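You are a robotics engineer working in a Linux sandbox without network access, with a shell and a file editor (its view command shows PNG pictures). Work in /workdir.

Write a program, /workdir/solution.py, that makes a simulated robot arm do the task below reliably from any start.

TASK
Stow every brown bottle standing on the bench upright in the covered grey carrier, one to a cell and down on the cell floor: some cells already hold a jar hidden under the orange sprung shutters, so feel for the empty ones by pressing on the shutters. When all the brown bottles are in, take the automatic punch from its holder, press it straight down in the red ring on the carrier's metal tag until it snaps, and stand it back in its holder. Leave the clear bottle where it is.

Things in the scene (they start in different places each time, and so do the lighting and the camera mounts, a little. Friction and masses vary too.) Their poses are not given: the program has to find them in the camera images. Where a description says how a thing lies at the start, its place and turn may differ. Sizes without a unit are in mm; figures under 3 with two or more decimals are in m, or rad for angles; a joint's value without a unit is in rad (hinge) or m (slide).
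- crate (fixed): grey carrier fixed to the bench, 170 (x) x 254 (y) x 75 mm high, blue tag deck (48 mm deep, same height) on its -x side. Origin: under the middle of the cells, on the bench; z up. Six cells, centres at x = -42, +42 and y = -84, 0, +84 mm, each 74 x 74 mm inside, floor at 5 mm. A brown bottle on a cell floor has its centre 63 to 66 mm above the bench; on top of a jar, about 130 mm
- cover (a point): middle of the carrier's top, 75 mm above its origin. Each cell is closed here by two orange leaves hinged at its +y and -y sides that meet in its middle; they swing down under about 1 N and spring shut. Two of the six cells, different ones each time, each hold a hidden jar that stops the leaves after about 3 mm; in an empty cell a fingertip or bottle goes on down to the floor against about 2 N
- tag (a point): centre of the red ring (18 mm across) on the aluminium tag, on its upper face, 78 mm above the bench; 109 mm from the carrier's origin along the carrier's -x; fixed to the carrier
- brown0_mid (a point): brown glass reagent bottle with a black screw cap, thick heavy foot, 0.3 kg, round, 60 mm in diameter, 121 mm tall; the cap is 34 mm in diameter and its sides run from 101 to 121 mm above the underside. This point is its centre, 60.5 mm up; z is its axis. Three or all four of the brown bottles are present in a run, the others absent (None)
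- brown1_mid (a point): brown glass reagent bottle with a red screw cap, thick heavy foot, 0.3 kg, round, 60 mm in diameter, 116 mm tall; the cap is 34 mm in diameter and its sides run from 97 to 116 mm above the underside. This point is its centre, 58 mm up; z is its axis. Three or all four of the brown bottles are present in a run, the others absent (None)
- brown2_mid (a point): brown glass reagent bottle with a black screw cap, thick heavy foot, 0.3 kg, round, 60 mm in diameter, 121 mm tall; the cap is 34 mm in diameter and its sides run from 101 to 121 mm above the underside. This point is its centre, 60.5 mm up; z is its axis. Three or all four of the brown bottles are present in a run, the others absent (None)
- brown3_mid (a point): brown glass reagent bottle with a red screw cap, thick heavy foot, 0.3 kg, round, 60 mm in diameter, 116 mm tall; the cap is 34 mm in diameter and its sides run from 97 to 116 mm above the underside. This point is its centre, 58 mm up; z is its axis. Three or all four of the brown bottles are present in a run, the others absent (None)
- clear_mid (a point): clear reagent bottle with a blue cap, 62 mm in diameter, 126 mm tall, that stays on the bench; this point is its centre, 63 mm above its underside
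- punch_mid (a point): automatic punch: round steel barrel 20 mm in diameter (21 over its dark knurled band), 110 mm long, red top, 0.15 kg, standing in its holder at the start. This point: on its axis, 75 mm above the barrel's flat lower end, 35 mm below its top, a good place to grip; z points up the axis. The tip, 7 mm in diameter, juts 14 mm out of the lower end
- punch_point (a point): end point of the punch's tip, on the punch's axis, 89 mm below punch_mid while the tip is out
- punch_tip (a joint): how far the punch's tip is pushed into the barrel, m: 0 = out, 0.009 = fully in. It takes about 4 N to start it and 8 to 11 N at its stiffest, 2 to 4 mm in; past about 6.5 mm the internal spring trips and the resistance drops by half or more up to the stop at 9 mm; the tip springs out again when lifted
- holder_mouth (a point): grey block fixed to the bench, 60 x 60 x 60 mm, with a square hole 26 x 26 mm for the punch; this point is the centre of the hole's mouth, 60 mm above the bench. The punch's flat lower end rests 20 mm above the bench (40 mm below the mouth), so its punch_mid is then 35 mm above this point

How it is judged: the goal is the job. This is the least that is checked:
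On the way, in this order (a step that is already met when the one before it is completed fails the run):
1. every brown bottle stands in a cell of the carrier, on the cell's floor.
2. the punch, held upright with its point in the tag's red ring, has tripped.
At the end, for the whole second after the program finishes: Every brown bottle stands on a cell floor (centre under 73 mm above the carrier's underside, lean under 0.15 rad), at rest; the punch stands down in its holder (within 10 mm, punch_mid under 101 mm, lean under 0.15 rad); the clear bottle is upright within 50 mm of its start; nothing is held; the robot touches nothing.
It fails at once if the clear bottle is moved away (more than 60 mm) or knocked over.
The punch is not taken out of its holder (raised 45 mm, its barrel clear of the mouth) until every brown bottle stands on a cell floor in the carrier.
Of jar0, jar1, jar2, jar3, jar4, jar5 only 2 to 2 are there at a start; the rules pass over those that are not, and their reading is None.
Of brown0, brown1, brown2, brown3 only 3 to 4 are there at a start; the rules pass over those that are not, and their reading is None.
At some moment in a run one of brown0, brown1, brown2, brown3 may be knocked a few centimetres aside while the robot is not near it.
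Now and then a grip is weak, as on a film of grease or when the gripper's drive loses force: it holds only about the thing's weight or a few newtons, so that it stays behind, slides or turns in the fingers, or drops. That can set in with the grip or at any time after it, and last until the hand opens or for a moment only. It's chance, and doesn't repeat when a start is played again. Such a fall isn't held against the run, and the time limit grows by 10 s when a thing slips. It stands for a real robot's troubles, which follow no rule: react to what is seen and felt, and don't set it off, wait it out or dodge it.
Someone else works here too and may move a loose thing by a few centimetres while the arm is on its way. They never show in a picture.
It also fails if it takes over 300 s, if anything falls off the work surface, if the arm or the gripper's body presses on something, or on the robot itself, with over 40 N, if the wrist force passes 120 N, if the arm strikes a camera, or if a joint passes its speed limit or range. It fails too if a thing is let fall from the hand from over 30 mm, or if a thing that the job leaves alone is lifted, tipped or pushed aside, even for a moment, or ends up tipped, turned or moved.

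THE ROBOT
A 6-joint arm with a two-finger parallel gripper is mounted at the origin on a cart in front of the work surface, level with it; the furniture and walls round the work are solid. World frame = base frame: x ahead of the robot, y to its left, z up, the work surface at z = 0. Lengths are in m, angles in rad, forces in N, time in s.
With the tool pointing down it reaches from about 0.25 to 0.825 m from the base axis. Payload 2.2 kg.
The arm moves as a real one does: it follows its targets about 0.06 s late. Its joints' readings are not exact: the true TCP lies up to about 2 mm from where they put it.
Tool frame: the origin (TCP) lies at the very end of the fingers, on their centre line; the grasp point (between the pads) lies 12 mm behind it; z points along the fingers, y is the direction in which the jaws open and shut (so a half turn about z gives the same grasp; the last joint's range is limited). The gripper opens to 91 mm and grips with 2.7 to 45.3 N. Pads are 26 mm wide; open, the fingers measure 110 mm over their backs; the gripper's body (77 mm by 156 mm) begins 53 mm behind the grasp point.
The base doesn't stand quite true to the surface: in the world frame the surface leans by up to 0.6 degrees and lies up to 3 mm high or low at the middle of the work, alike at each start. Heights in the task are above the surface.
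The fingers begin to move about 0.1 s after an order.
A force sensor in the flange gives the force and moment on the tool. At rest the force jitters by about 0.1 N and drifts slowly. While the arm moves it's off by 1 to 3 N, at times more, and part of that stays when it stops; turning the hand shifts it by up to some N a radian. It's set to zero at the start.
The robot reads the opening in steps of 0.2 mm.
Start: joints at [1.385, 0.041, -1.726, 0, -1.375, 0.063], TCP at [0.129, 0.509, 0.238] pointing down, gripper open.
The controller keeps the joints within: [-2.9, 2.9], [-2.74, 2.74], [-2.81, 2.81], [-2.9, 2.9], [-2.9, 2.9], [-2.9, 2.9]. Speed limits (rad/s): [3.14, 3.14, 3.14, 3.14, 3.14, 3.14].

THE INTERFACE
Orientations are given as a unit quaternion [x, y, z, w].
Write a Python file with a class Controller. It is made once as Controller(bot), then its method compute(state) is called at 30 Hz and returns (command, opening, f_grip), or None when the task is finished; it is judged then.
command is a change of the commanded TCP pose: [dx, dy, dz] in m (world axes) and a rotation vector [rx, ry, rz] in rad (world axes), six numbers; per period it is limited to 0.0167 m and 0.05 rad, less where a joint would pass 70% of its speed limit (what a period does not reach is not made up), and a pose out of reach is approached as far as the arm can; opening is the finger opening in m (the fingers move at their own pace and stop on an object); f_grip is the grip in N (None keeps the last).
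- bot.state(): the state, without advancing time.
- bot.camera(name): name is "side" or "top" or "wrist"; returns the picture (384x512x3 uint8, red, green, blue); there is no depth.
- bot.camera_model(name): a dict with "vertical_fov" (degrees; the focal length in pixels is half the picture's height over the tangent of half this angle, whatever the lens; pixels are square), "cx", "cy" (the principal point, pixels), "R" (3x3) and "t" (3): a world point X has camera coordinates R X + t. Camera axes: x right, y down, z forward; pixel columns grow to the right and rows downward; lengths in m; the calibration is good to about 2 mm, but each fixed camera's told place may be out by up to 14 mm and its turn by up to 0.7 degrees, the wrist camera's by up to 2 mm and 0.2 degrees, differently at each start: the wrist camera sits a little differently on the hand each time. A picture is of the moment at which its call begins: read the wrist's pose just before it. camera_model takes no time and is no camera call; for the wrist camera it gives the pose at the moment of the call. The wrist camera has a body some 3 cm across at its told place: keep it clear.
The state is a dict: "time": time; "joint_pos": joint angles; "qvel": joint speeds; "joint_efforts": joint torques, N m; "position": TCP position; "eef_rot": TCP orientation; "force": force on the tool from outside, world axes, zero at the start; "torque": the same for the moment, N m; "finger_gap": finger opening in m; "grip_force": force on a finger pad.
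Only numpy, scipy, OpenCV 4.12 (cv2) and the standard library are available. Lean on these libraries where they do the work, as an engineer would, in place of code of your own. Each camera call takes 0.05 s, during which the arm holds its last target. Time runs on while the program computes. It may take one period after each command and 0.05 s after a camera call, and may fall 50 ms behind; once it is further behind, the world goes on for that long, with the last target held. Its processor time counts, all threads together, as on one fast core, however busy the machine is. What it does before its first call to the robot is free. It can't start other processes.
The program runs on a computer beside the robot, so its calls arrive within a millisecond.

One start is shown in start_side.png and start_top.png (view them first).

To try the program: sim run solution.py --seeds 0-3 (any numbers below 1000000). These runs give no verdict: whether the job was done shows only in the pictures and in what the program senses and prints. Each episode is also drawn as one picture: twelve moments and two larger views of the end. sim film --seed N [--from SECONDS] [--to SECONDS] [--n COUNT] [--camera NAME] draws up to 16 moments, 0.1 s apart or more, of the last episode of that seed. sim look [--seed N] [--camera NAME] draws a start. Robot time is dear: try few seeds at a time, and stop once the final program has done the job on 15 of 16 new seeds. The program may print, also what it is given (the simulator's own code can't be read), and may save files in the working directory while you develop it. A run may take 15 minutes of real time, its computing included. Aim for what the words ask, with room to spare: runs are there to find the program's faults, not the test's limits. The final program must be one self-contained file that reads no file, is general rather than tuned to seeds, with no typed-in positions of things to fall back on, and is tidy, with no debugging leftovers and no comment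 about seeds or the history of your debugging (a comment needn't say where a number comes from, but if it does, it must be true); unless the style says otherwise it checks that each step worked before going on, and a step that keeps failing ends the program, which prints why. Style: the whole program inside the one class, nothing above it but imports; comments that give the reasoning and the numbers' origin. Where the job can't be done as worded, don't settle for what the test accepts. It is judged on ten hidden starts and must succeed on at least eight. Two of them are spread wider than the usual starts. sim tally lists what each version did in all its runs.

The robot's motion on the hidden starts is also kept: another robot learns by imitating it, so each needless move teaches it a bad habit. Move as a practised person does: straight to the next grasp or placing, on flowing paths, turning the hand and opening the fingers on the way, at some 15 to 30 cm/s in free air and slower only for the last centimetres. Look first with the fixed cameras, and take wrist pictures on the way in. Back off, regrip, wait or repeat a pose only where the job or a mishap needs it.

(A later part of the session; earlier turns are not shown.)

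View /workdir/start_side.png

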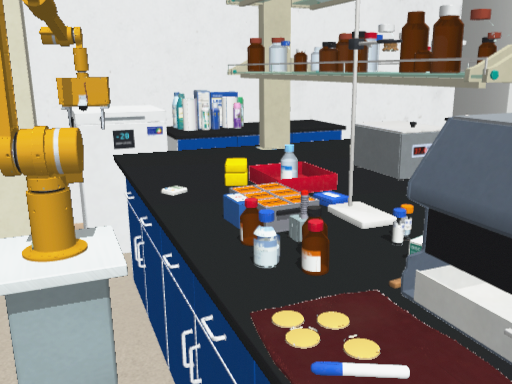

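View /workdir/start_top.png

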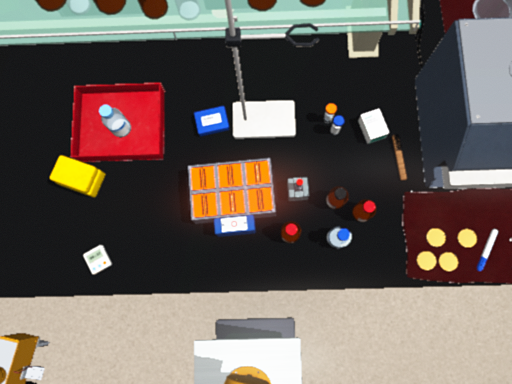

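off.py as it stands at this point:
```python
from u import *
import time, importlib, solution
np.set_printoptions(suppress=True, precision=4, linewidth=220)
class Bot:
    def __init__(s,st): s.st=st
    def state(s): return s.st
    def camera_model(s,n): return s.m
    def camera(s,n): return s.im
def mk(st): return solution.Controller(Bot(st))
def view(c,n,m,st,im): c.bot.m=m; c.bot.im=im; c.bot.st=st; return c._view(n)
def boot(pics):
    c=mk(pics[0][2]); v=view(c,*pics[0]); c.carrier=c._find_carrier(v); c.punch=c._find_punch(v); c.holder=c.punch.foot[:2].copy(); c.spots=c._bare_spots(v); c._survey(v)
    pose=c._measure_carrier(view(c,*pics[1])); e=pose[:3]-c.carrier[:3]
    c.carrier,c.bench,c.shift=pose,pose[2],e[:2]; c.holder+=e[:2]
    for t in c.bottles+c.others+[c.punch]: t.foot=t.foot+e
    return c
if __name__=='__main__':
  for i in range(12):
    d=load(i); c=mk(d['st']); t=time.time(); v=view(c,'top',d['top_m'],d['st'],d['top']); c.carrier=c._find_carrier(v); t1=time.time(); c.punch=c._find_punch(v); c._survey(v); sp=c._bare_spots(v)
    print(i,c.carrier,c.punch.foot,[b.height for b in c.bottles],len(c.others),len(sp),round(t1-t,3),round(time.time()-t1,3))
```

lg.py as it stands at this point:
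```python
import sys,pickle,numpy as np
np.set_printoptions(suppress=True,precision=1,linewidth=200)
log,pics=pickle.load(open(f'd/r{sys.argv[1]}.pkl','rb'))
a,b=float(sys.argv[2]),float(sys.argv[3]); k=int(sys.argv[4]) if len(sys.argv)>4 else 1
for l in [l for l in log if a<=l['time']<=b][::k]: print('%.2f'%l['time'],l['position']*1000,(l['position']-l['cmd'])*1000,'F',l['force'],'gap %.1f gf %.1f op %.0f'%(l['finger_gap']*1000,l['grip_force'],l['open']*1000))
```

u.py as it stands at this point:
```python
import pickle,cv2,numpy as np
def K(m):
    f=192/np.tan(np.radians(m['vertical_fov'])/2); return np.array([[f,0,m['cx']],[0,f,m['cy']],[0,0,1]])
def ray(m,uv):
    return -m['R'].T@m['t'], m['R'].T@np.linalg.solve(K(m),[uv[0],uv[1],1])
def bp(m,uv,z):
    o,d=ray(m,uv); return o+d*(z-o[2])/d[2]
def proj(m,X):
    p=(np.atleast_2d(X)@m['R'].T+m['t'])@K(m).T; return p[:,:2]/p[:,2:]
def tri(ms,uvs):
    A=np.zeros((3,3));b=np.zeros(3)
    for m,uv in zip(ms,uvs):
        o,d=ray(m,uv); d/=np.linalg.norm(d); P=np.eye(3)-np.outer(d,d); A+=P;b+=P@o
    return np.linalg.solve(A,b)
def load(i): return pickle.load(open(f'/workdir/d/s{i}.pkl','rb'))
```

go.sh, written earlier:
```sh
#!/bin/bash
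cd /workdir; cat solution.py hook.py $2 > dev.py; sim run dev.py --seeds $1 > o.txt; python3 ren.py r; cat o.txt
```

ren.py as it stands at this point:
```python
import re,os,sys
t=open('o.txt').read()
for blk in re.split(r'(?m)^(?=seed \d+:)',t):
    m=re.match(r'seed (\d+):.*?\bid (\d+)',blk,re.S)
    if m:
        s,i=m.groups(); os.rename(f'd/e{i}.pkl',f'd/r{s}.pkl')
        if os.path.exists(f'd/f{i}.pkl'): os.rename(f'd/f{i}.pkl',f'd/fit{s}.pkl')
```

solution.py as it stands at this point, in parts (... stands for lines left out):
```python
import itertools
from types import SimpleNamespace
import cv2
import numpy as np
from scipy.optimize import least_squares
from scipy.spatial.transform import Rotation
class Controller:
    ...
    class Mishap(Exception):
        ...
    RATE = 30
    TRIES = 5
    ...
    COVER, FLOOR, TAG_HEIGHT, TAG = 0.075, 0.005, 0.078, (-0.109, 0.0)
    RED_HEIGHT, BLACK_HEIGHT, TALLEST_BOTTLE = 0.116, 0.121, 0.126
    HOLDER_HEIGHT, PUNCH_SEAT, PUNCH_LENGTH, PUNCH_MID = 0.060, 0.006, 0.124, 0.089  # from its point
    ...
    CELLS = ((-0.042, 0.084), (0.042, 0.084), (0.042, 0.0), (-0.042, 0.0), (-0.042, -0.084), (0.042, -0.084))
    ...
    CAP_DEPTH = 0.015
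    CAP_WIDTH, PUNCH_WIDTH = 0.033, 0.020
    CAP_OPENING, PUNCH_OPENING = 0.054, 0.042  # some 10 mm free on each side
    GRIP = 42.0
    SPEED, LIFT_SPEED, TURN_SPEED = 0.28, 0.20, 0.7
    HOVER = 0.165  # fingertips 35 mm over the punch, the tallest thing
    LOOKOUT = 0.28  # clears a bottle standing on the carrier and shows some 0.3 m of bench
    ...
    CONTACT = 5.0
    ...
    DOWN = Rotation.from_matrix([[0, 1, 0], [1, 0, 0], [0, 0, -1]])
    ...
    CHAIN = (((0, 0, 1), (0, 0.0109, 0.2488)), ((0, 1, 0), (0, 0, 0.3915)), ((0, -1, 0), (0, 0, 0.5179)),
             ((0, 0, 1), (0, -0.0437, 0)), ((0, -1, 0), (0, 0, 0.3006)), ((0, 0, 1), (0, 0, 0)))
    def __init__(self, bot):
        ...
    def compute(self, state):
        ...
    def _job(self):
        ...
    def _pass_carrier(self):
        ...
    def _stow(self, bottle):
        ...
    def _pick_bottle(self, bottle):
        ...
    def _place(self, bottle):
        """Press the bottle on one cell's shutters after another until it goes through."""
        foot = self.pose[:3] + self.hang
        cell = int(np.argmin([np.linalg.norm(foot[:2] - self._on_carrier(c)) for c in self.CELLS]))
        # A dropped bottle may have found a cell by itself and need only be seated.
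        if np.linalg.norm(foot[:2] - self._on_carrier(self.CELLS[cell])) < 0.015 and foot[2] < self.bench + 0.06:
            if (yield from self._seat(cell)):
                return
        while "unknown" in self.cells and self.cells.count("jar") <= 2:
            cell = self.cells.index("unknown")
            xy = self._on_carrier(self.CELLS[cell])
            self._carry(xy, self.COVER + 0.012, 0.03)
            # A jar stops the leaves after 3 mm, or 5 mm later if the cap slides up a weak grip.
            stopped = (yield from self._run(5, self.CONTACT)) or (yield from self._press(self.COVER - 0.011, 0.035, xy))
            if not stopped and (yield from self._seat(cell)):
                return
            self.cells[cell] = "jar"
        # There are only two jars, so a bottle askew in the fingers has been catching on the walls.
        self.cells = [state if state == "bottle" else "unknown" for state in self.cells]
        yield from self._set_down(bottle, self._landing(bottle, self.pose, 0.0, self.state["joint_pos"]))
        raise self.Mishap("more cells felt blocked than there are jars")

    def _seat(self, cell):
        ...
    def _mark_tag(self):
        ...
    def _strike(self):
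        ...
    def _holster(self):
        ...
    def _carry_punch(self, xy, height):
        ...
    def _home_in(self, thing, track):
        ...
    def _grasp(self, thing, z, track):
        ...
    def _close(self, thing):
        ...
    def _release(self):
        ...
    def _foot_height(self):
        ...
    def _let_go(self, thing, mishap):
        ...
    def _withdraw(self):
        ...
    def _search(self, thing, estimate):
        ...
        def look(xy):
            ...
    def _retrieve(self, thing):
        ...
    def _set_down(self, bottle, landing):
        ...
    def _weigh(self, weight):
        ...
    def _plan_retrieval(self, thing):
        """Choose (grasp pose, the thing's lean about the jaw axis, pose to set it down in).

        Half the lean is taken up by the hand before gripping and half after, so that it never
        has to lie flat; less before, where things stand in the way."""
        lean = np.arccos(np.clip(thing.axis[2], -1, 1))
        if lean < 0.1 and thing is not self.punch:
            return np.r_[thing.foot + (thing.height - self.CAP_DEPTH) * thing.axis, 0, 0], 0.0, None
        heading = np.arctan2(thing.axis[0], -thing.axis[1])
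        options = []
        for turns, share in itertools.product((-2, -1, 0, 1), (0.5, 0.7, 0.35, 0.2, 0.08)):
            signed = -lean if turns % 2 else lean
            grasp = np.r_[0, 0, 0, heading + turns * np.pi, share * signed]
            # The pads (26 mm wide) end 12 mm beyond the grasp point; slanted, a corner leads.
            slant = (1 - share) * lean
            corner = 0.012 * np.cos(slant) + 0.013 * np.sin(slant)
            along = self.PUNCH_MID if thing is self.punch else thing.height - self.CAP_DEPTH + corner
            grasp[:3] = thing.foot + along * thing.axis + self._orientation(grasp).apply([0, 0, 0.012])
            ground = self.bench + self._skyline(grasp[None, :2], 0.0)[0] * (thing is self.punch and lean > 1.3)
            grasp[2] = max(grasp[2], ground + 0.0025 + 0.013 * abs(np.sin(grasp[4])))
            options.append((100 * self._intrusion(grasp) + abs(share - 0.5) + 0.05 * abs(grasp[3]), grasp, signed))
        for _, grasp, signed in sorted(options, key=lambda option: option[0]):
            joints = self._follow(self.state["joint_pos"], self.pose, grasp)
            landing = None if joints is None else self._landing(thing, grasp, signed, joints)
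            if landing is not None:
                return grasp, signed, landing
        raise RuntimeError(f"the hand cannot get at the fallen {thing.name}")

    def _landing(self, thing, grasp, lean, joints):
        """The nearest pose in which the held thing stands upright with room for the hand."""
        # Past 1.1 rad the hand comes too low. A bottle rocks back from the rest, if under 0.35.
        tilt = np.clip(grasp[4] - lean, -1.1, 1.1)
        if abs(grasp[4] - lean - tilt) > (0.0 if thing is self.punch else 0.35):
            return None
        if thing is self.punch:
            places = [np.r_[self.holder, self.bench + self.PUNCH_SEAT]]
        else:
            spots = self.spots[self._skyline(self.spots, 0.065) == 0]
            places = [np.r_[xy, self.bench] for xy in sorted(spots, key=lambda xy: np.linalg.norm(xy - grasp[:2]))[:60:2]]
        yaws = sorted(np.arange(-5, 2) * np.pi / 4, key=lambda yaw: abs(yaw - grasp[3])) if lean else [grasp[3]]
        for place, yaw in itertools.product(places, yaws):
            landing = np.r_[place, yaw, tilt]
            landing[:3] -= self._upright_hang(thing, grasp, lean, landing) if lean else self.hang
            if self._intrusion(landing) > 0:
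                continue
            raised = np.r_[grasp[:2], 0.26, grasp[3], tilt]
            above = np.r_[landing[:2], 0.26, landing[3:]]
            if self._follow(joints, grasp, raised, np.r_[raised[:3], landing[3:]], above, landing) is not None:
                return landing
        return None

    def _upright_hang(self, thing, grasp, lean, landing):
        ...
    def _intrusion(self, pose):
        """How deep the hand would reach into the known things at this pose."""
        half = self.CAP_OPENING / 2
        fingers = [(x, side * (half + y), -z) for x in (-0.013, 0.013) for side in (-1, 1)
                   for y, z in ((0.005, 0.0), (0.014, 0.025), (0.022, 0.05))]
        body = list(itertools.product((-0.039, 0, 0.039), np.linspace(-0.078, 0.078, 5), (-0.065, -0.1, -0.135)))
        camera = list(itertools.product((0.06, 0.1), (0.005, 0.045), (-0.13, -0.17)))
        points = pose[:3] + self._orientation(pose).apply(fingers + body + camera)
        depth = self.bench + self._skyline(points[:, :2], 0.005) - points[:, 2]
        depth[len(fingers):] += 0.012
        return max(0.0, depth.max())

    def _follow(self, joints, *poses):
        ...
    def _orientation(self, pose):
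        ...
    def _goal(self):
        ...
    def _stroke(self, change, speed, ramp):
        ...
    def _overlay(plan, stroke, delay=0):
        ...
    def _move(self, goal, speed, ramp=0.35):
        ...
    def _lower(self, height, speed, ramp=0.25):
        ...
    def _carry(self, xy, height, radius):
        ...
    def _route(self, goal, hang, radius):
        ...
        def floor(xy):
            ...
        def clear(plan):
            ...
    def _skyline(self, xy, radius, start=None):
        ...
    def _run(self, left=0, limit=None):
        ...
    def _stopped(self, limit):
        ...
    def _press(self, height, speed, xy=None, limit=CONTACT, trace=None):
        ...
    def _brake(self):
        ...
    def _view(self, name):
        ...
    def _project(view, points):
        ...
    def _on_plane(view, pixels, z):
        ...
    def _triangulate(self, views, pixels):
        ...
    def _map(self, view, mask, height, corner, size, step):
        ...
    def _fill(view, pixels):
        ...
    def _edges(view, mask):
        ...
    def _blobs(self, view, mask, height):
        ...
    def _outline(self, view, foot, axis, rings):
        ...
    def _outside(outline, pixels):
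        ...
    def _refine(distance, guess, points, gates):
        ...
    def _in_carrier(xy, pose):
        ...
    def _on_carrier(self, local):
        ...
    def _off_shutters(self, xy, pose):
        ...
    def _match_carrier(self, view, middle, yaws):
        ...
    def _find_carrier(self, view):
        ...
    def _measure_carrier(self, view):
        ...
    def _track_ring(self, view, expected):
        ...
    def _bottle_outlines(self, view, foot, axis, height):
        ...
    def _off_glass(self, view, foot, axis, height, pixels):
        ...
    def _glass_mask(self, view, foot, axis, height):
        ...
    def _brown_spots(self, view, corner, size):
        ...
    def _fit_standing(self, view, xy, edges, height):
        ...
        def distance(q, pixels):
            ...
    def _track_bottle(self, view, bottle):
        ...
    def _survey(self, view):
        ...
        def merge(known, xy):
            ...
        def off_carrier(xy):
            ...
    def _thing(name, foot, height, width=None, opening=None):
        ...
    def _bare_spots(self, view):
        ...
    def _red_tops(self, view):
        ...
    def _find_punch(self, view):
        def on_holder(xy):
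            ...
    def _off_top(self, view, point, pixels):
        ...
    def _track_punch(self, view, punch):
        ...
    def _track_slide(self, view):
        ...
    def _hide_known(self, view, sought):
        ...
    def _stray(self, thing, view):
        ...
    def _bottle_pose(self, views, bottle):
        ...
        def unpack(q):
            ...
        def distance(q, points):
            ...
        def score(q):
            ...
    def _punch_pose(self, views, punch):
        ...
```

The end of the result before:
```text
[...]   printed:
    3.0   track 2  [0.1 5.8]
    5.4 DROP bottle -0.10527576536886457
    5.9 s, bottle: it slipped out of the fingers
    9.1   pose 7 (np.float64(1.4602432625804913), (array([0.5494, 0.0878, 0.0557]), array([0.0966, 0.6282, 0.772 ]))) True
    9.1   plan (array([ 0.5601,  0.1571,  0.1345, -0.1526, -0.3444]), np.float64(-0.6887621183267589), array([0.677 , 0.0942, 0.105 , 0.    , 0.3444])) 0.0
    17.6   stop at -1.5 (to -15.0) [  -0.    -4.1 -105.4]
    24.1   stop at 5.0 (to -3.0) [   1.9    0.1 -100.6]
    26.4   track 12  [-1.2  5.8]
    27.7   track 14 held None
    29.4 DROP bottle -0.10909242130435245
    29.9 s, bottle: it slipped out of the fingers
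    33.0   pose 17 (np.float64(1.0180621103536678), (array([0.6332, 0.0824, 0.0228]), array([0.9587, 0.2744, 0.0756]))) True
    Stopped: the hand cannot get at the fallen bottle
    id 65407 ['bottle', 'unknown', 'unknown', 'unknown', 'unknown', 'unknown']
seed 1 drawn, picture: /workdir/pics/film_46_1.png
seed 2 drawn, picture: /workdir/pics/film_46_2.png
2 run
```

```bash
cd /workdir; python3 - <<'E'
s=open('solution.py').read()
def rep(a,b):
    global s
    assert a in s,a
    s=s.replace(a,b)
rep("""            self._carry(xy, self.COVER + 0.012, 0.03)
""","""            self._carry(xy, self.COVER + 0.012, 0.03)
            yield from self._run(12)
""")
rep("(0.5, 0.7, 0.35, 0.2, 0.08)","(0.5, 0.7, 0.35, 0.2, 0.1, 0.0)")
rep("""        # Past 1.1 rad the hand comes too low. A bottle rocks back from the rest, if under 0.35.
        tilt = np.clip(grasp[4] - lean, -1.1, 1.1)
""","""        # Past 1.27 rad the wrist comes too low. A bottle rocks back from the rest, if under 0.35.
        tilt = np.clip(grasp[4] - lean, -1.27, 1.27)
""")
rep("""        points = pose[:3] + self._orientation(pose).apply(fingers + body + camera)
""","""        wrist = list(itertools.product((-0.05, 0.05), (-0.05, 0, 0.05), (-0.19, -0.24, -0.29, -0.34)))
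        points = pose[:3] + self._orientation(pose).apply(fingers + body + camera + wrist)
""")
open('solution.py','w').write(s)
E
cat > vf.py <<'E'
from off import *
import sys
ims=[]
for s in sys.argv[1:]:
    log,pics=pickle.load(open(f'd/r{s}.pkl','rb')); c=boot(pics)
    for i,r,h,cells,feet in pickle.load(open(f'd/fit{s}.pkl','rb')):
        o=[]
        for k in (i-1,i):
            v=view(c,*pics[k]); im=pics[k][3][:,:,::-1].copy()
            if r is not None:
                ols=c._bottle_outlines(v,*r,h) if h<.123 else [c._outline(v,*r,((.01,.014),(.01,.124)))]
                for ol in ols: cv2.polylines(im,[np.int32(ol*16)],True,(0,255,0),1,16,4)
            cv2.putText(im,f'{s} {k}',(5,375),0,.5,(255,255,255)); o.append(im)
        ims.append(np.hstack(o))
if len(ims)%2: ims.append(ims[0]*0)
a=np.vstack([np.hstack(ims[i:i+2]) for i in range(0,len(ims),2)])
cv2.imwrite('a.png',cv2.resize(a,None,fx=.75,fy=.75,interpolation=cv2.INTER_AREA))
E
./go.sh 5 | cut -c1-220;  ./go.sh 1-2 drop2.py | cut -c1-260; python3 vf.py 1 2
```

View /workdir/a.png

```text
seed 5: ran (53.17 s, 0.1 s of it while the program computed)
  peaks (forces smoothed over 0.04 s; joint_speed as a share of its limit): {'wrist_N': 13.79, 'joint_speed': 0.29}
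  printed:
    6.8   stop at 72.4 (to 64.0) [   1.6   -0.5 -100.9]
    9.1   stop at 4.4 (to -3.0) [   1.6   -0.5 -100.9]
    16.5   stop at 4.1 (to -3.0) [   0.4   -0.8 -106. ]
    24.1   stop at 3.9 (to -3.0) [   0.3   -0.1 -106.1]
    26.7   track 14  [ 4.5 -2.4]
    30.9   stop at 71.9 (to 64.0) [   1.5   -0.3 -100.9]
    33.3   stop at 3.8 (to -3.0) [   1.5   -0.3 -100.9]
    34.6   punch 18 None
    35.0   punch 19 [ 2.5 -1.2]
    36.2   punch 20 None
    37.5   ring [1.3 0.6] hang [  0.4  -0.2 -76.8]
    42.5   stop at 5.9 (to 1.0) [  0.4  -0.2 -76.8]
    The punch did not trip; taking a fresh grip
    43.1   punch 25 [ 1.5 -0.5]
    43.4   punch 26 [-0.3  0. ]
    44.6   punch 27 None
    46.0   ring [1.2 0.7] hang [  0.3  -0.4 -76.8]
    47.7   stop at 67.9 (to 61.0) [  0.3  -0.4 -76.8]
    50.9   stop at 5.9 (to 1.0) [  0.3  -0.4 -76.8]
    Done: 4 bottles stowed, tag marked, punch back in its holder
    id 50645 ['jar', 'bottle', 'bottle', 'bottle', 'jar', 'bottle']
seed 5 drawn, picture: /workdir/pics/film_47_5.png
1 run
seed 1: ran (98.57 s, 3.26 s of it while the program computed)
  peaks (forces smoothed over 0.04 s; joint_speed as a share of its limit): {'wrist_N': 18.1, 'joint_speed': 0.28}; upsets: ['brown2 knocked at 44.2 s']
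  printed:
    5.9 DROP bottle -0.22568125344204287
    6.3 s, bottle: it slipped out of the fingers
    9.8   pose 7 (np.float64(1.081911262798635), (array([0.538 , 0.0333, 0.0228]), array([ 0.0577, -0.9874,  0.1476]))) True
    9.8   plan (array([ 0.5444, -0.0759,  0.0312,  0.0584,  0.7113]), np.float64(1.4226727524672949), array([ 0.5372, -0.0679,  0.1087,  0.    , -0.7113])) 0.0
    19.9   stop at 4.4 (to -15.0) [  -0.     7.8 -109.5]
    22.5   track 8  [  0.1 -42.2]
    26.5   stop at 77.8 (to 64.0) [   0.2   -0.1 -100.7]
    29.3   stop at 9.9 (to -3.0) [   0.2   -0.1 -100.7]
    32.2   track 13  [0.8 3.3]
    35.4 DROP bottle 0.01591145600025401
    35.8 s, bottle: it slipped out of the fingers
    39.1   pose 17 (np.float64(0.9978393950306086), (array([0.5334, 0.2648, 0.0556]), array([-0.1044,  0.5985,  0.7943]))) True
    39.1   plan (array([ 0.5214,  0.3338,  0.1408,  0.1726, -0.3265]), np.float64(-0.6529388488729402), array([0.6772, 0.1638, 0.1094, 0.    , 0.3265])) 0.0
    47.1   stop at -0.0 (to -15.0) [   0.    -3.8 -110.2]
    53.2   stop at 4.9 (to -3.0) [   0.2    0.1 -105.6]
    58.9 DROP bottle -0.1664240753852902
    59.3 s, bottle: it slipped out of the fingers
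    62.6   pose 27 (np.float64(1.1492296222664016), (array([0.4796, 0.0937, 0.0006]), array([0.0146, 0.0292, 0.9995]))) True
    62.6   plan (array([0.4811, 0.0968, 0.1065, 0.    , 0.    ]), 0.0, None) 0.0
    69.5   stop at 6.2 (to -3.0) [  -1.4   -3.6 -106.3]
    76.5 DROP bottle -0.005837680047361876
    78.8   punch 33 None
    79.1   punch 34 [1.6 2.1]
    80.3   punch 35 None
    81.9   ring [1.3 1.4] hang [  0.5  -0.4 -76.8]
    The punch did not trip; taking a fresh grip
    88.0   punch 40 [ 0.2 -0.9]
    88.3   punch 41 [-0.2  0.7]
    89.5   punch 42 None
    91.1   ring [1.2 1.3] hang [  0.4  -0.2 -76.9]
    92.8   stop at 67.7 (to 61.0) [  0.4  -0.2 -76.9]
    96.2   stop at 5.9 (to 1.0) [  0.4  -0.2 -76.9]
    Done: 4 bottles stowed, tag marked, punch back in its holder
    id 64410 ['jar', 'bottle', 'bottle', 'bottle', 'bottle', 'unknown']
seed 2: ran (35.4 s, 2.5 s of it while the program computed)
  peaks (forces smoothed over 0.04 s; joint_speed as a share of its limit): {'wrist_N': 14.78, 'joint_speed': 0.34}; upsets: ['brown0 was moved 19 mm at 4.0 s']
  printed:
    3.0   track 2  [0.1 5.8]
    5.4 DROP bottle -0.10527576536886457
    5.9 s, bottle: it slipped out of the fingers
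    9.1   pose 7 (np.float64(1.4602432625804913), (array([0.5494, 0.0878, 0.0557]), array([0.0966, 0.6282, 0.772 ]))) True
    9.1   plan (array([ 0.5601,  0.1571,  0.1345, -0.1526, -0.3444]), np.float64(-0.6887621183267589), array([0.677 , 0.0942, 0.105 , 0.    , 0.3444])) 0.0
    17.4   stop at -1.6 (to -15.0) [  -0.    -4.1 -105.4]
    24.0   stop at 5.0 (to -3.0) [   1.9   -0.1 -100.6]
    26.3   track 12  [-1.2  6.2]
    29.3 DROP bottle -0.10909242130435245
    29.8 s, bottle: it slipped out of the fingers
    32.9   pose 17 (np.float64(1.004424006053903), (array([0.6298, 0.0863, 0.0223]), array([0.9794, 0.1847, 0.0821]))) True
    Stopped: the hand cannot get at the fallen bottle
    id 65407 ['bottle', 'unknown', 'unknown', 'unknown', 'unknown', 'unknown']
seed 1 drawn, picture: /workdir/pics/film_49_1.png
seed 2 drawn, picture: /workdir/pics/film_49_2.png
2 run
```

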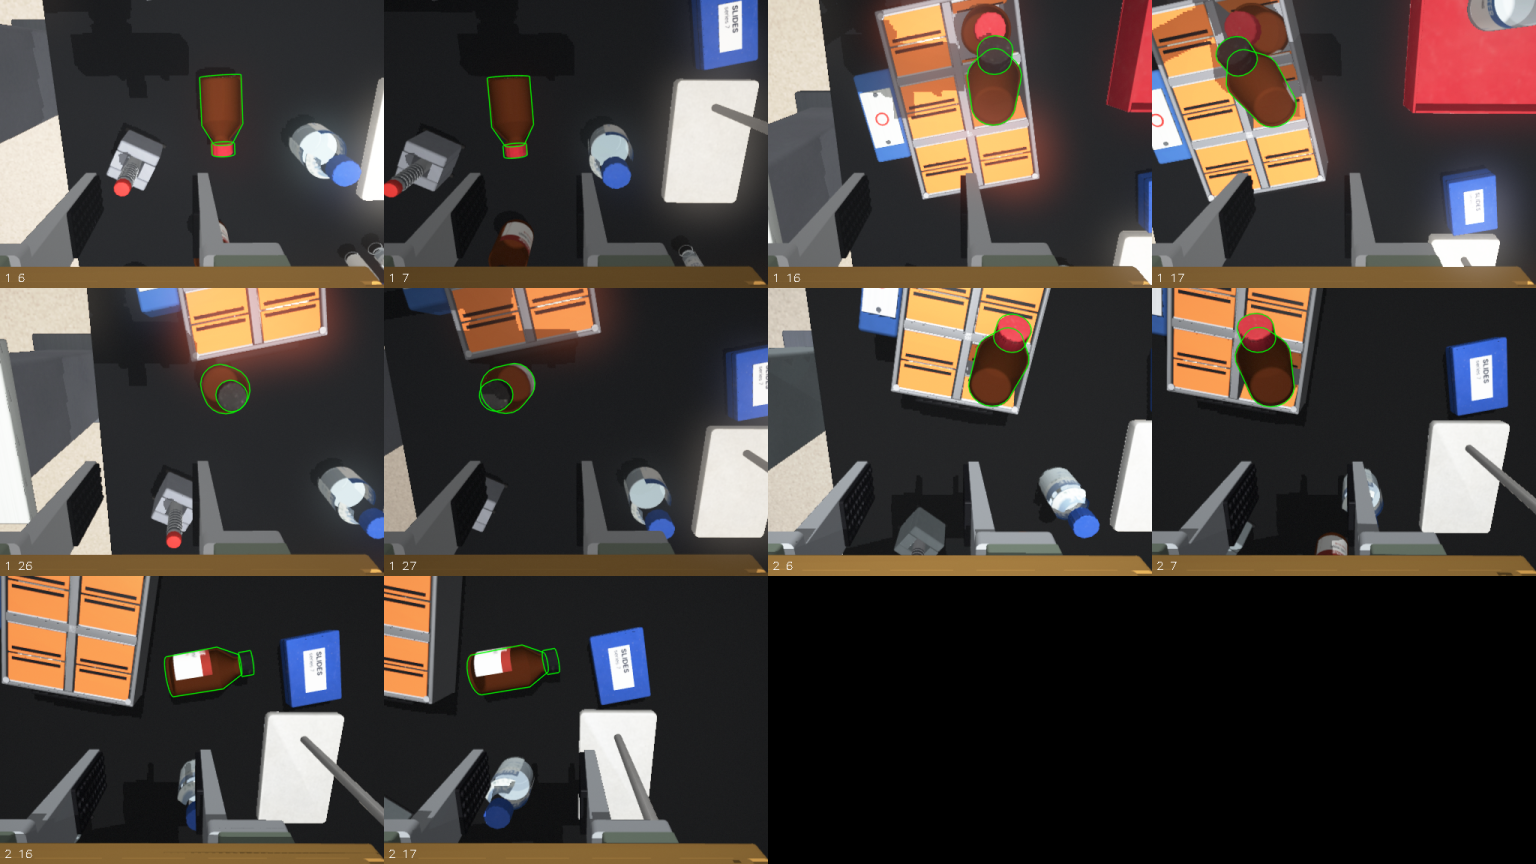

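```bash
cd /workdir; python3 lg.py 5 38.0 39.5 2; python3 - <<'E'
from off import *
log,pics=pickle.load(open('d/r5.pkl','rb')); c=boot(pics); ims=[]
for k in (19,20,21):
    v=view(c,*pics[k]); im=pics[k][3][:,:,::-1].copy(); im[v.red>0]=(255,0,255); im[v.open==0,1]=120
    print(k,v.tcp,c._red_tops(v),c.punch.foot)
    if k==20:
        for g in [(7.,3.),(14.,5.,3.)]: print(c._refine(lambda q,p:c._off_top(v,np.r_[q,c.punch.foot[2]],p),v.tcp[:2],c._edges(v,v.red),g))
        cv2.polylines(im,[np.int32(16*c._outline(v,np.r_[v.tcp[:2],c.punch.foot[2]],np.array([0,0,1]),((.0098,.116),(.0098,.124))))],True,(0,255,0),1,16,4)
    if k==21:
        e=c._on_carrier(c.TAG); P=c._on_plane(v,np.argwhere(v.red&v.open)[:,::-1],c.bench+.078); P=P[np.linalg.norm(P-e,axis=1)<.014]; print(len(P),(P.mean(0)-e)*1e3,np.linalg.norm(P-P.mean(0),axis=1).mean())
    ims.append(cv2.resize(im[40:384,80:380],None,fx=2,fy=2))
cv2.imwrite('a.png',np.hstack(ims))
E
sim film --seed 1 --from 19.6 --to 22.6 --n 12 --camera wrist
```

View /workdir/a.png

View /workdir/pics/part_1_0.png

```text
38.00 [556.  269.5 162.5] [-1.9 -2.2  1.9] F [-0.1  0.7 -1.8] gap 19.1 gf 41.9 op 0
38.07 [556.5 270.7 160.2] [-1.9 -1.7  1. ] F [ 0.4  0.  -1.7] gap 19.1 gf 41.9 op 0
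38.13 [557.1 271.1 158.9] [-1.7 -1.6  1. ] F [-0.6 -0.4 -1. ] gap 19.1 gf 41.9 op 0
38.20 [557.7 271.4 157.7] [-1.2 -1.5  1.2] F [-0.9 -0.2 -1.4] gap 19.1 gf 41.9 op 0
38.27 [558.3 271.8 156.7] [-0.6 -1.2  1.4] F [-0.5 -1.2 -1.4] gap 19.1 gf 41.9 op 0
38.33 [558.8 272.4 155.8] [ 0.  -0.5  1.9] F [-0.2 -0.8 -1.9] gap 19.1 gf 41.9 op 0
38.40 [559.4 273.1 155.3] [0.9 0.4 2.7] F [-0.6 -1.1 -2.1] gap 19.1 gf 41.9 op 0
38.47 [560.  273.7 155.2] [2.  1.4 3.9] F [-0.  -1.4 -1.9] gap 19.1 gf 41.9 op 0
38.53 [560.8 274.1 155.2] [3.5 2.4 5.2] F [-0.4 -1.  -1.6] gap 19.1 gf 41.9 op 0
38.60 [560.5 274.  153.8] [4.1 3.  5.1] F [ 0.4 -1.8 -1.3] gap 19.1 gf 41.9 op 0
38.67 [558.9 273.  150.8] [3.1 2.6 3.5] F [-0.2 -0.3  3. ] gap 19.1 gf 41.9 op 0
38.73 [557.9 272.5 148.6] [2.4 2.4 2.6] F [ 0.7 -0.4  4. ] gap 19.1 gf 41.9 op 0
38.80 [557.6 272.3 147.4] [2.1 2.4 2.7] F [1.  0.  7.6] gap 19.1 gf 41.9 op 0
38.87 [557.6 272.3 146.7] [2.1 2.4 3.3] F [ 0.7 -0.1  7.5] gap 19.1 gf 41.9 op 0
38.93 [557.6 272.3 146.1] [2.1 2.4 4. ] F [ 0.6 -0.3  7.7] gap 19.1 gf 41.9 op 0
39.00 [557.6 272.3 145.4] [2.  2.4 4.6] F [ 0.2 -0.   6.3] gap 19.1 gf 41.9 op 0
39.07 [557.6 272.3 144.6] [2.  2.4 5.1] F [ 0.6 -0.   5.4] gap 19.1 gf 41.9 op 0
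39.13 [557.5 272.3 143.8] [2.  2.4 5.7] F [ 0.4 -0.5  5.9] gap 19.1 gf 41.9 op 0
39.20 [557.4 272.3 142.9] [1.9 2.3 6.1] F [ 0.6 -0.3  5.2] gap 19.1 gf 41.9 op 0
39.27 [557.5 272.3 142.1] [2.  2.4 6.5] F [-0.4 -0.5 13.8] gap 19.4 gf 41.9 op 0
39.38 [557.6 272.4 142. ] [2.1 2.4 6.5] F [-1.2 -0.7 12.9] gap 19.4 gf 41.9 op 0
39.45 [557.6 272.3 142. ] [2.1 2.4 4.5] F [-1.1 -0.6 13. ] gap 19.4 gf 41.9 op 0
19 [0.5249 0.0265 0.1674] [array([0.51  , 0.0129])] [0.5068 0.0123 0.0034]
20 [0.5089 0.0113 0.0802] [array([0.5114, 0.014 ])] [0.5068 0.0123 0.0034]
(array([0.5107, 0.011 ]), 24)
(array([0.5107, 0.011 ]), 24)
21 [0.5394 0.1786 0.1729] [] [0.5068 0.0123 0.0034]
296 [1.1829 0.7474] 0.007865433950600968
picture: /workdir/pics/part_1_1.png
```

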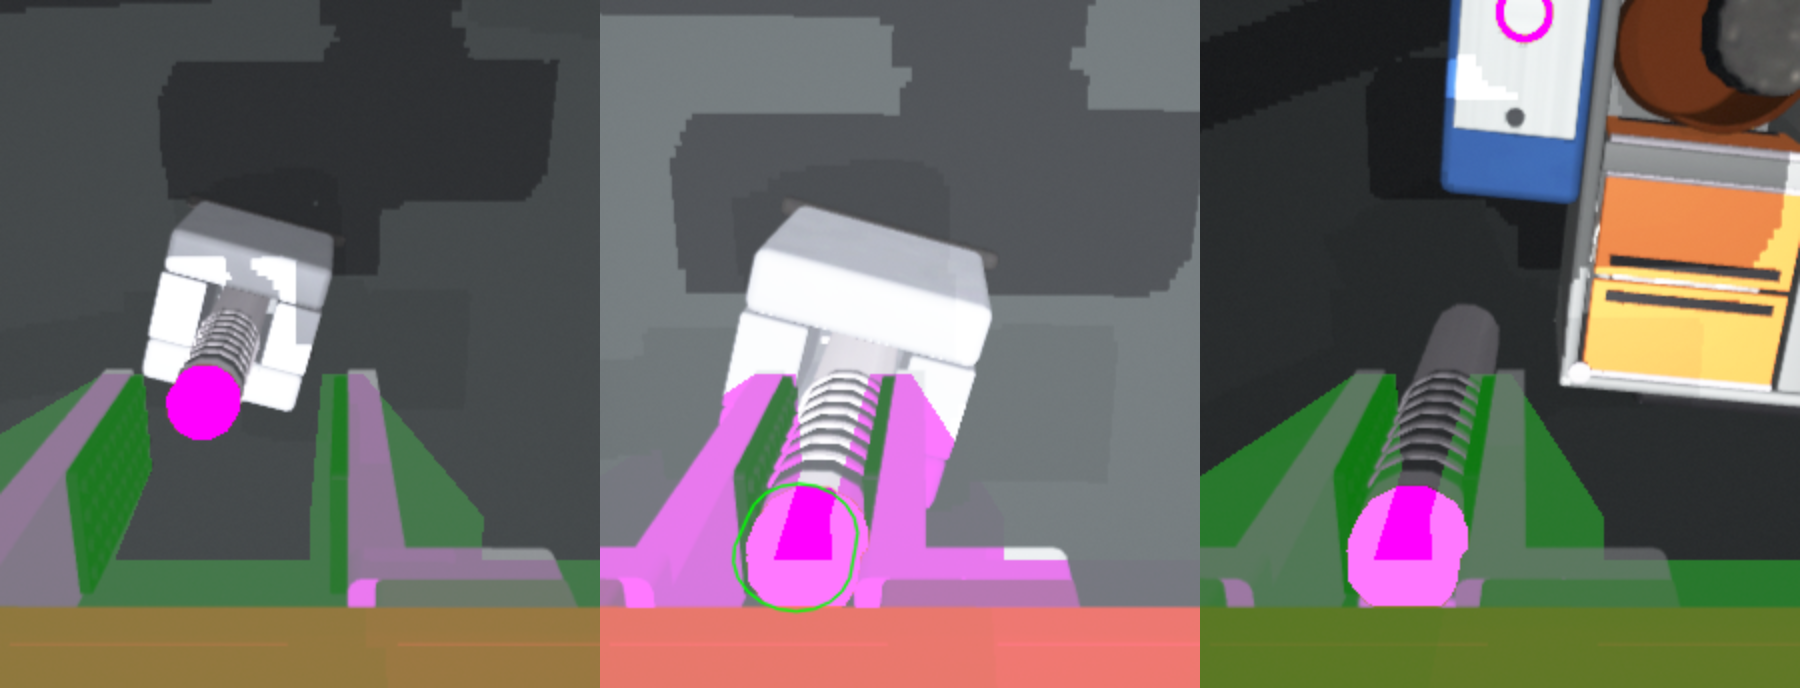

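```text
The path /workdir/pics/part_1_0.png does not exist. Please provide a valid path.
```

View /workdir/pics/part_1_1.png

```bash
cd /workdir; python3 lg.py 1 10 21 6; python3 - <<'E'
from u import *
import glob
# largest shutter force while going through an empty cell, above the empty-hand zero
for s in (1,5):
    log,_=pickle.load(open(f'd/r{s}.pkl','rb'))
    print(s,np.sort([l['force'][2]-l['zero'] for l in log if l['grip_force']>30 and l['finger_gap']>.03 and .125<l['position'][2]<.165])[-8:].round(1))
E
```

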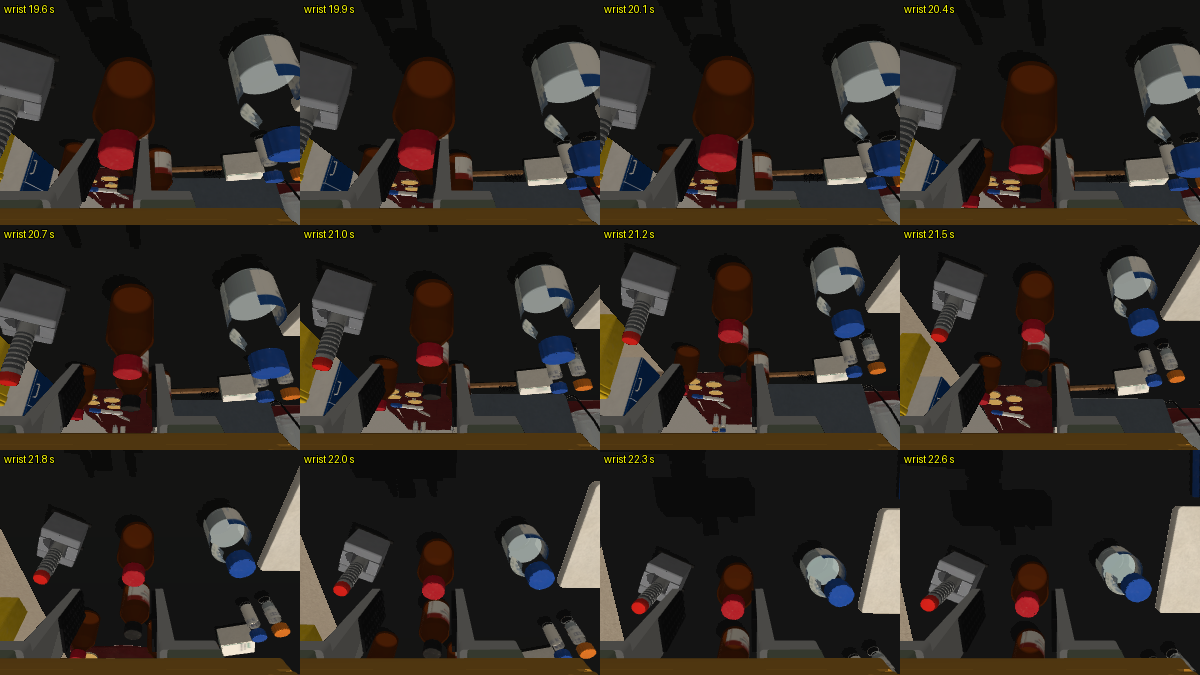

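```text
11.18 [608.2 -13.6 279.9] [0.2 0.5 0.7] F [ 1.   0.8 -0.1] gap 54.0 gf 0.0 op 54
11.38 [606.8 -17.9 280.4] [3.8 5.1 1.2] F [ 1.9  2.5 -0. ] gap 54.0 gf 0.0 op 54
11.57 [598.  -38.6 284.6] [6.7 4.9 5.4] F [ 0.7  0.7 -0.6] gap 54.0 gf 0.0 op 54
11.78 [585.  -60.4 286.8] [5.5 4.  7.6] F [ 0.8  0.5 -0.8] gap 54.0 gf 0.0 op 54
11.97 [569.9 -80.6 282.9] [2.2 4.6 3.7] F [ 1.3 -1.2 -0.7] gap 54.0 gf 0.0 op 54
12.18 [ 558.1 -101.3  282.7] [2.2 4.6 3.5] F [ 0.7  0.7 -1.6] gap 54.0 gf 0.0 op 54
12.38 [ 548.6 -120.4  275.8] [1.  0.3 9.2] F [ 0.  -0.9 -2.6] gap 54.0 gf 0.0 op 54
12.57 [ 548.4 -123.3  250.3] [ 1.3 -1.7 12.5] F [ 1.3  0.6 -1. ] gap 54.0 gf 0.0 op 54
12.78 [ 547.7 -121.9  218. ] [ 0.7 -0.4  9.5] F [ 0.7 -0.5 -1.4] gap 54.0 gf 0.0 op 54
12.97 [ 547.3 -121.4  187.2] [0.3 0.1 8. ] F [ 1.7 -0.3 -1. ] gap 54.0 gf 0.0 op 54
13.18 [ 547.2 -121.1  157.5] [0.2 0.4 7.5] F [ 0.8  0.8 -1.2] gap 54.0 gf 0.0 op 54
13.38 [ 547.2 -121.1  128.1] [0.1 0.5 7.3] F [ 1.3  0.5 -1.6] gap 54.0 gf 0.0 op 54
13.57 [ 547.  -121.3   98.9] [-0.1  0.3  6.1] F [ 0.7 -0.8 -2.1] gap 54.0 gf 0.0 op 54
13.78 [ 546.3 -121.2   83.4] [-0.7 -0.4  0.1] F [ 1.4  0.1 -2.7] gap 54.0 gf 0.0 op 54
13.97 [ 546.6 -117.    78.8] [-0.1 -2.6  2.9] F [ 1.2 -0.1 -1.6] gap 54.0 gf 0.0 op 54
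14.18 [ 546.2 -108.1   69.8] [ 0.1 -1.5  3. ] F [ 1.7 -0.  -1.1] gap 54.0 gf 0.0 op 54
14.38 [ 545.9 -100.1   60.5] [ 0.1 -1.4  2.8] F [ 0.4 -0.3 -1.7] gap 54.0 gf 0.0 op 54
14.57 [545.5 -92.3  51.4] [ 0.2 -1.4  2.8] F [ 1.   0.5 -2.1] gap 54.0 gf 0.0 op 54
14.78 [545.  -84.5  42.3] [ 0.2 -1.4  2.8] F [ 1.5 -0.4 -2.4] gap 54.0 gf 0.0 op 54
14.97 [544.5 -77.1  33.8] [ 0.  -0.4  1.7] F [ 1.2 -0.5 -1.8] gap 54.0 gf 0.0 op 0
15.18 [544.3 -75.2  31.7] [-0.1  0.7  0.5] F [ 1.  -0.8 -1.9] gap 47.1 gf 0.0 op 0
15.38 [544.3 -75.2  31.7] [-0.1  0.7  0.5] F [ 1.5 -1.1 -2. ] gap 30.8 gf 42.0 op 0
15.57 [544.3 -75.2  31.7] [-0.1  1.3 -4. ] F [ 1.5 -1.  -2.1] gap 30.8 gf 42.0 op 0
15.78 [543.2 -74.1  43.8] [-1.3  4.6 -6.5] F [ 1.2  0.8 -5.4] gap 30.8 gf 42.0 op 0
15.97 [543.1 -77.4  58.9] [-1.6  2.9 -2.3] F [ 0.6 -0.4 -3.8] gap 30.8 gf 42.0 op 0
16.18 [545.4 -82.7  68.3] [ 0.7 -2.4 -1.8] F [ 0.   0.4 -4.3] gap 30.8 gf 42.0 op 0
16.38 [547.3 -83.7  89.2] [ 2.7 -3.3 -0.1] F [ 0.9 -0.3 -3.7] gap 30.8 gf 42.0 op 0
16.57 [547.2 -83.1 109. ] [ 2.5 -2.8  0.4] F [ 0.9  0.7 -4.6] gap 30.6 gf 42.0 op 0
16.77 [546.9 -82.8 128.5] [ 2.2 -2.5  0.5] F [ 1.4  0.2 -4.2] gap 30.6 gf 42.0 op 0
16.98 [546.7 -82.4 148. ] [ 2.  -2.1  0.6] F [ 0.4  0.1 -3. ] gap 30.6 gf 42.0 op 0
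17.18 [546.5 -82.1 167.4] [ 1.9 -1.8  0.7] F [ 1.6  2.  -3.7] gap 30.6 gf 42.0 op 0
17.38 [548.4 -81.8 186.8] [ 3.8 -1.5  0.7] F [ 0.7  0.7 -3.9] gap 30.6 gf 42.0 op 0
17.57 [548.1 -81.4 206. ] [ 3.4 -1.1  0.6] F [ 0.7  2.3 -3. ] gap 30.6 gf 42.0 op 0
17.77 [547.8 -81.1 225.2] [ 3.2 -0.8  0.3] F [ 0.3  2.6 -2.5] gap 30.6 gf 42.0 op 0
17.98 [547.6 -80.9 247.1] [ 3.  -0.5  2.9] F [ 0.5  3.1 -2. ] gap 30.6 gf 42.0 op 0
18.18 [546.6 -80.7 263.3] [ 2.  -0.5  5.5] F [ 1.5  3.4 -0.9] gap 30.6 gf 42.0 op 0
18.38 [542.4 -77.8 255. ] [ 2.1 -4.6  8.7] F [ 0.7  2.3 -2.3] gap 30.6 gf 42.0 op 0
18.57 [539.1 -67.5 223.5] [ 1.9  0.4 14.1] F [ 0.1  3.6 -2. ] gap 30.6 gf 42.0 op 0
18.77 [536.6 -66.4 179.3] [-0.6  1.5  9.4] F [-0.2  4.3 -1.8] gap 30.6 gf 42.0 op 0
18.98 [536.7 -66.6 143. ] [-0.5  1.2  4.6] F [ 1.   4.  -2.5] gap 30.6 gf 42.0 op 0
19.18 [536.9 -66.8 133.4] [-0.3  1.1 -0.3] F [ 0.9  3.  -1.5] gap 30.6 gf 42.0 op 0
19.38 [537.1 -66.8 133.4] [-0.1  1.1  1.7] F [ 0.6  2.7 -1.8] gap 30.6 gf 42.0 op 0
19.57 [538.  -66.5 127.6] [0.8 1.4 3.9] F [ 1.1  3.3 -2. ] gap 30.6 gf 42.0 op 0
19.77 [537.4 -66.9 118.5] [0.3 1.  2.8] F [ 1.2  2.4 -2.3] gap 30.6 gf 42.0 op 0
19.98 [538.  -68.4 113.1] [ 0.7 -0.5  3.3] F [-1.4  3.7 12.4] gap 30.6 gf 42.0 op 54
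20.18 [538.1 -68.7 112.8] [ 0.6 -0.8  0.8] F [0.8 3.6 1.5] gap 40.9 gf 0.0 op 54
20.38 [536.  -66.7 112.2] [-1.5 -5.2 -7. ] F [1.6 2.8 0.3] gap 53.5 gf 0.0 op 54
20.57 [535.8 -52.3 130. ] [-1.7 -5.2 -6. ] F [0.6 2.2 0.5] gap 54.0 gf 0.0 op 54
20.77 [537.4 -35.8 149.4] [-0.1 -2.7 -2.9] F [0.7 3.5 0.7] gap 54.0 gf 0.0 op 54
20.98 [537.4 -27.9 162.9] [-0.1  0.8 -5.3] F [1.3 3.4 0.1] gap 54.0 gf 0.0 op 54
1 [-0.  -0.   0.3  0.4  0.4  0.7  0.7  1. ]
5 [1.2 1.8 2.  2.1 2.4 2.6 2.6 2.7]
```

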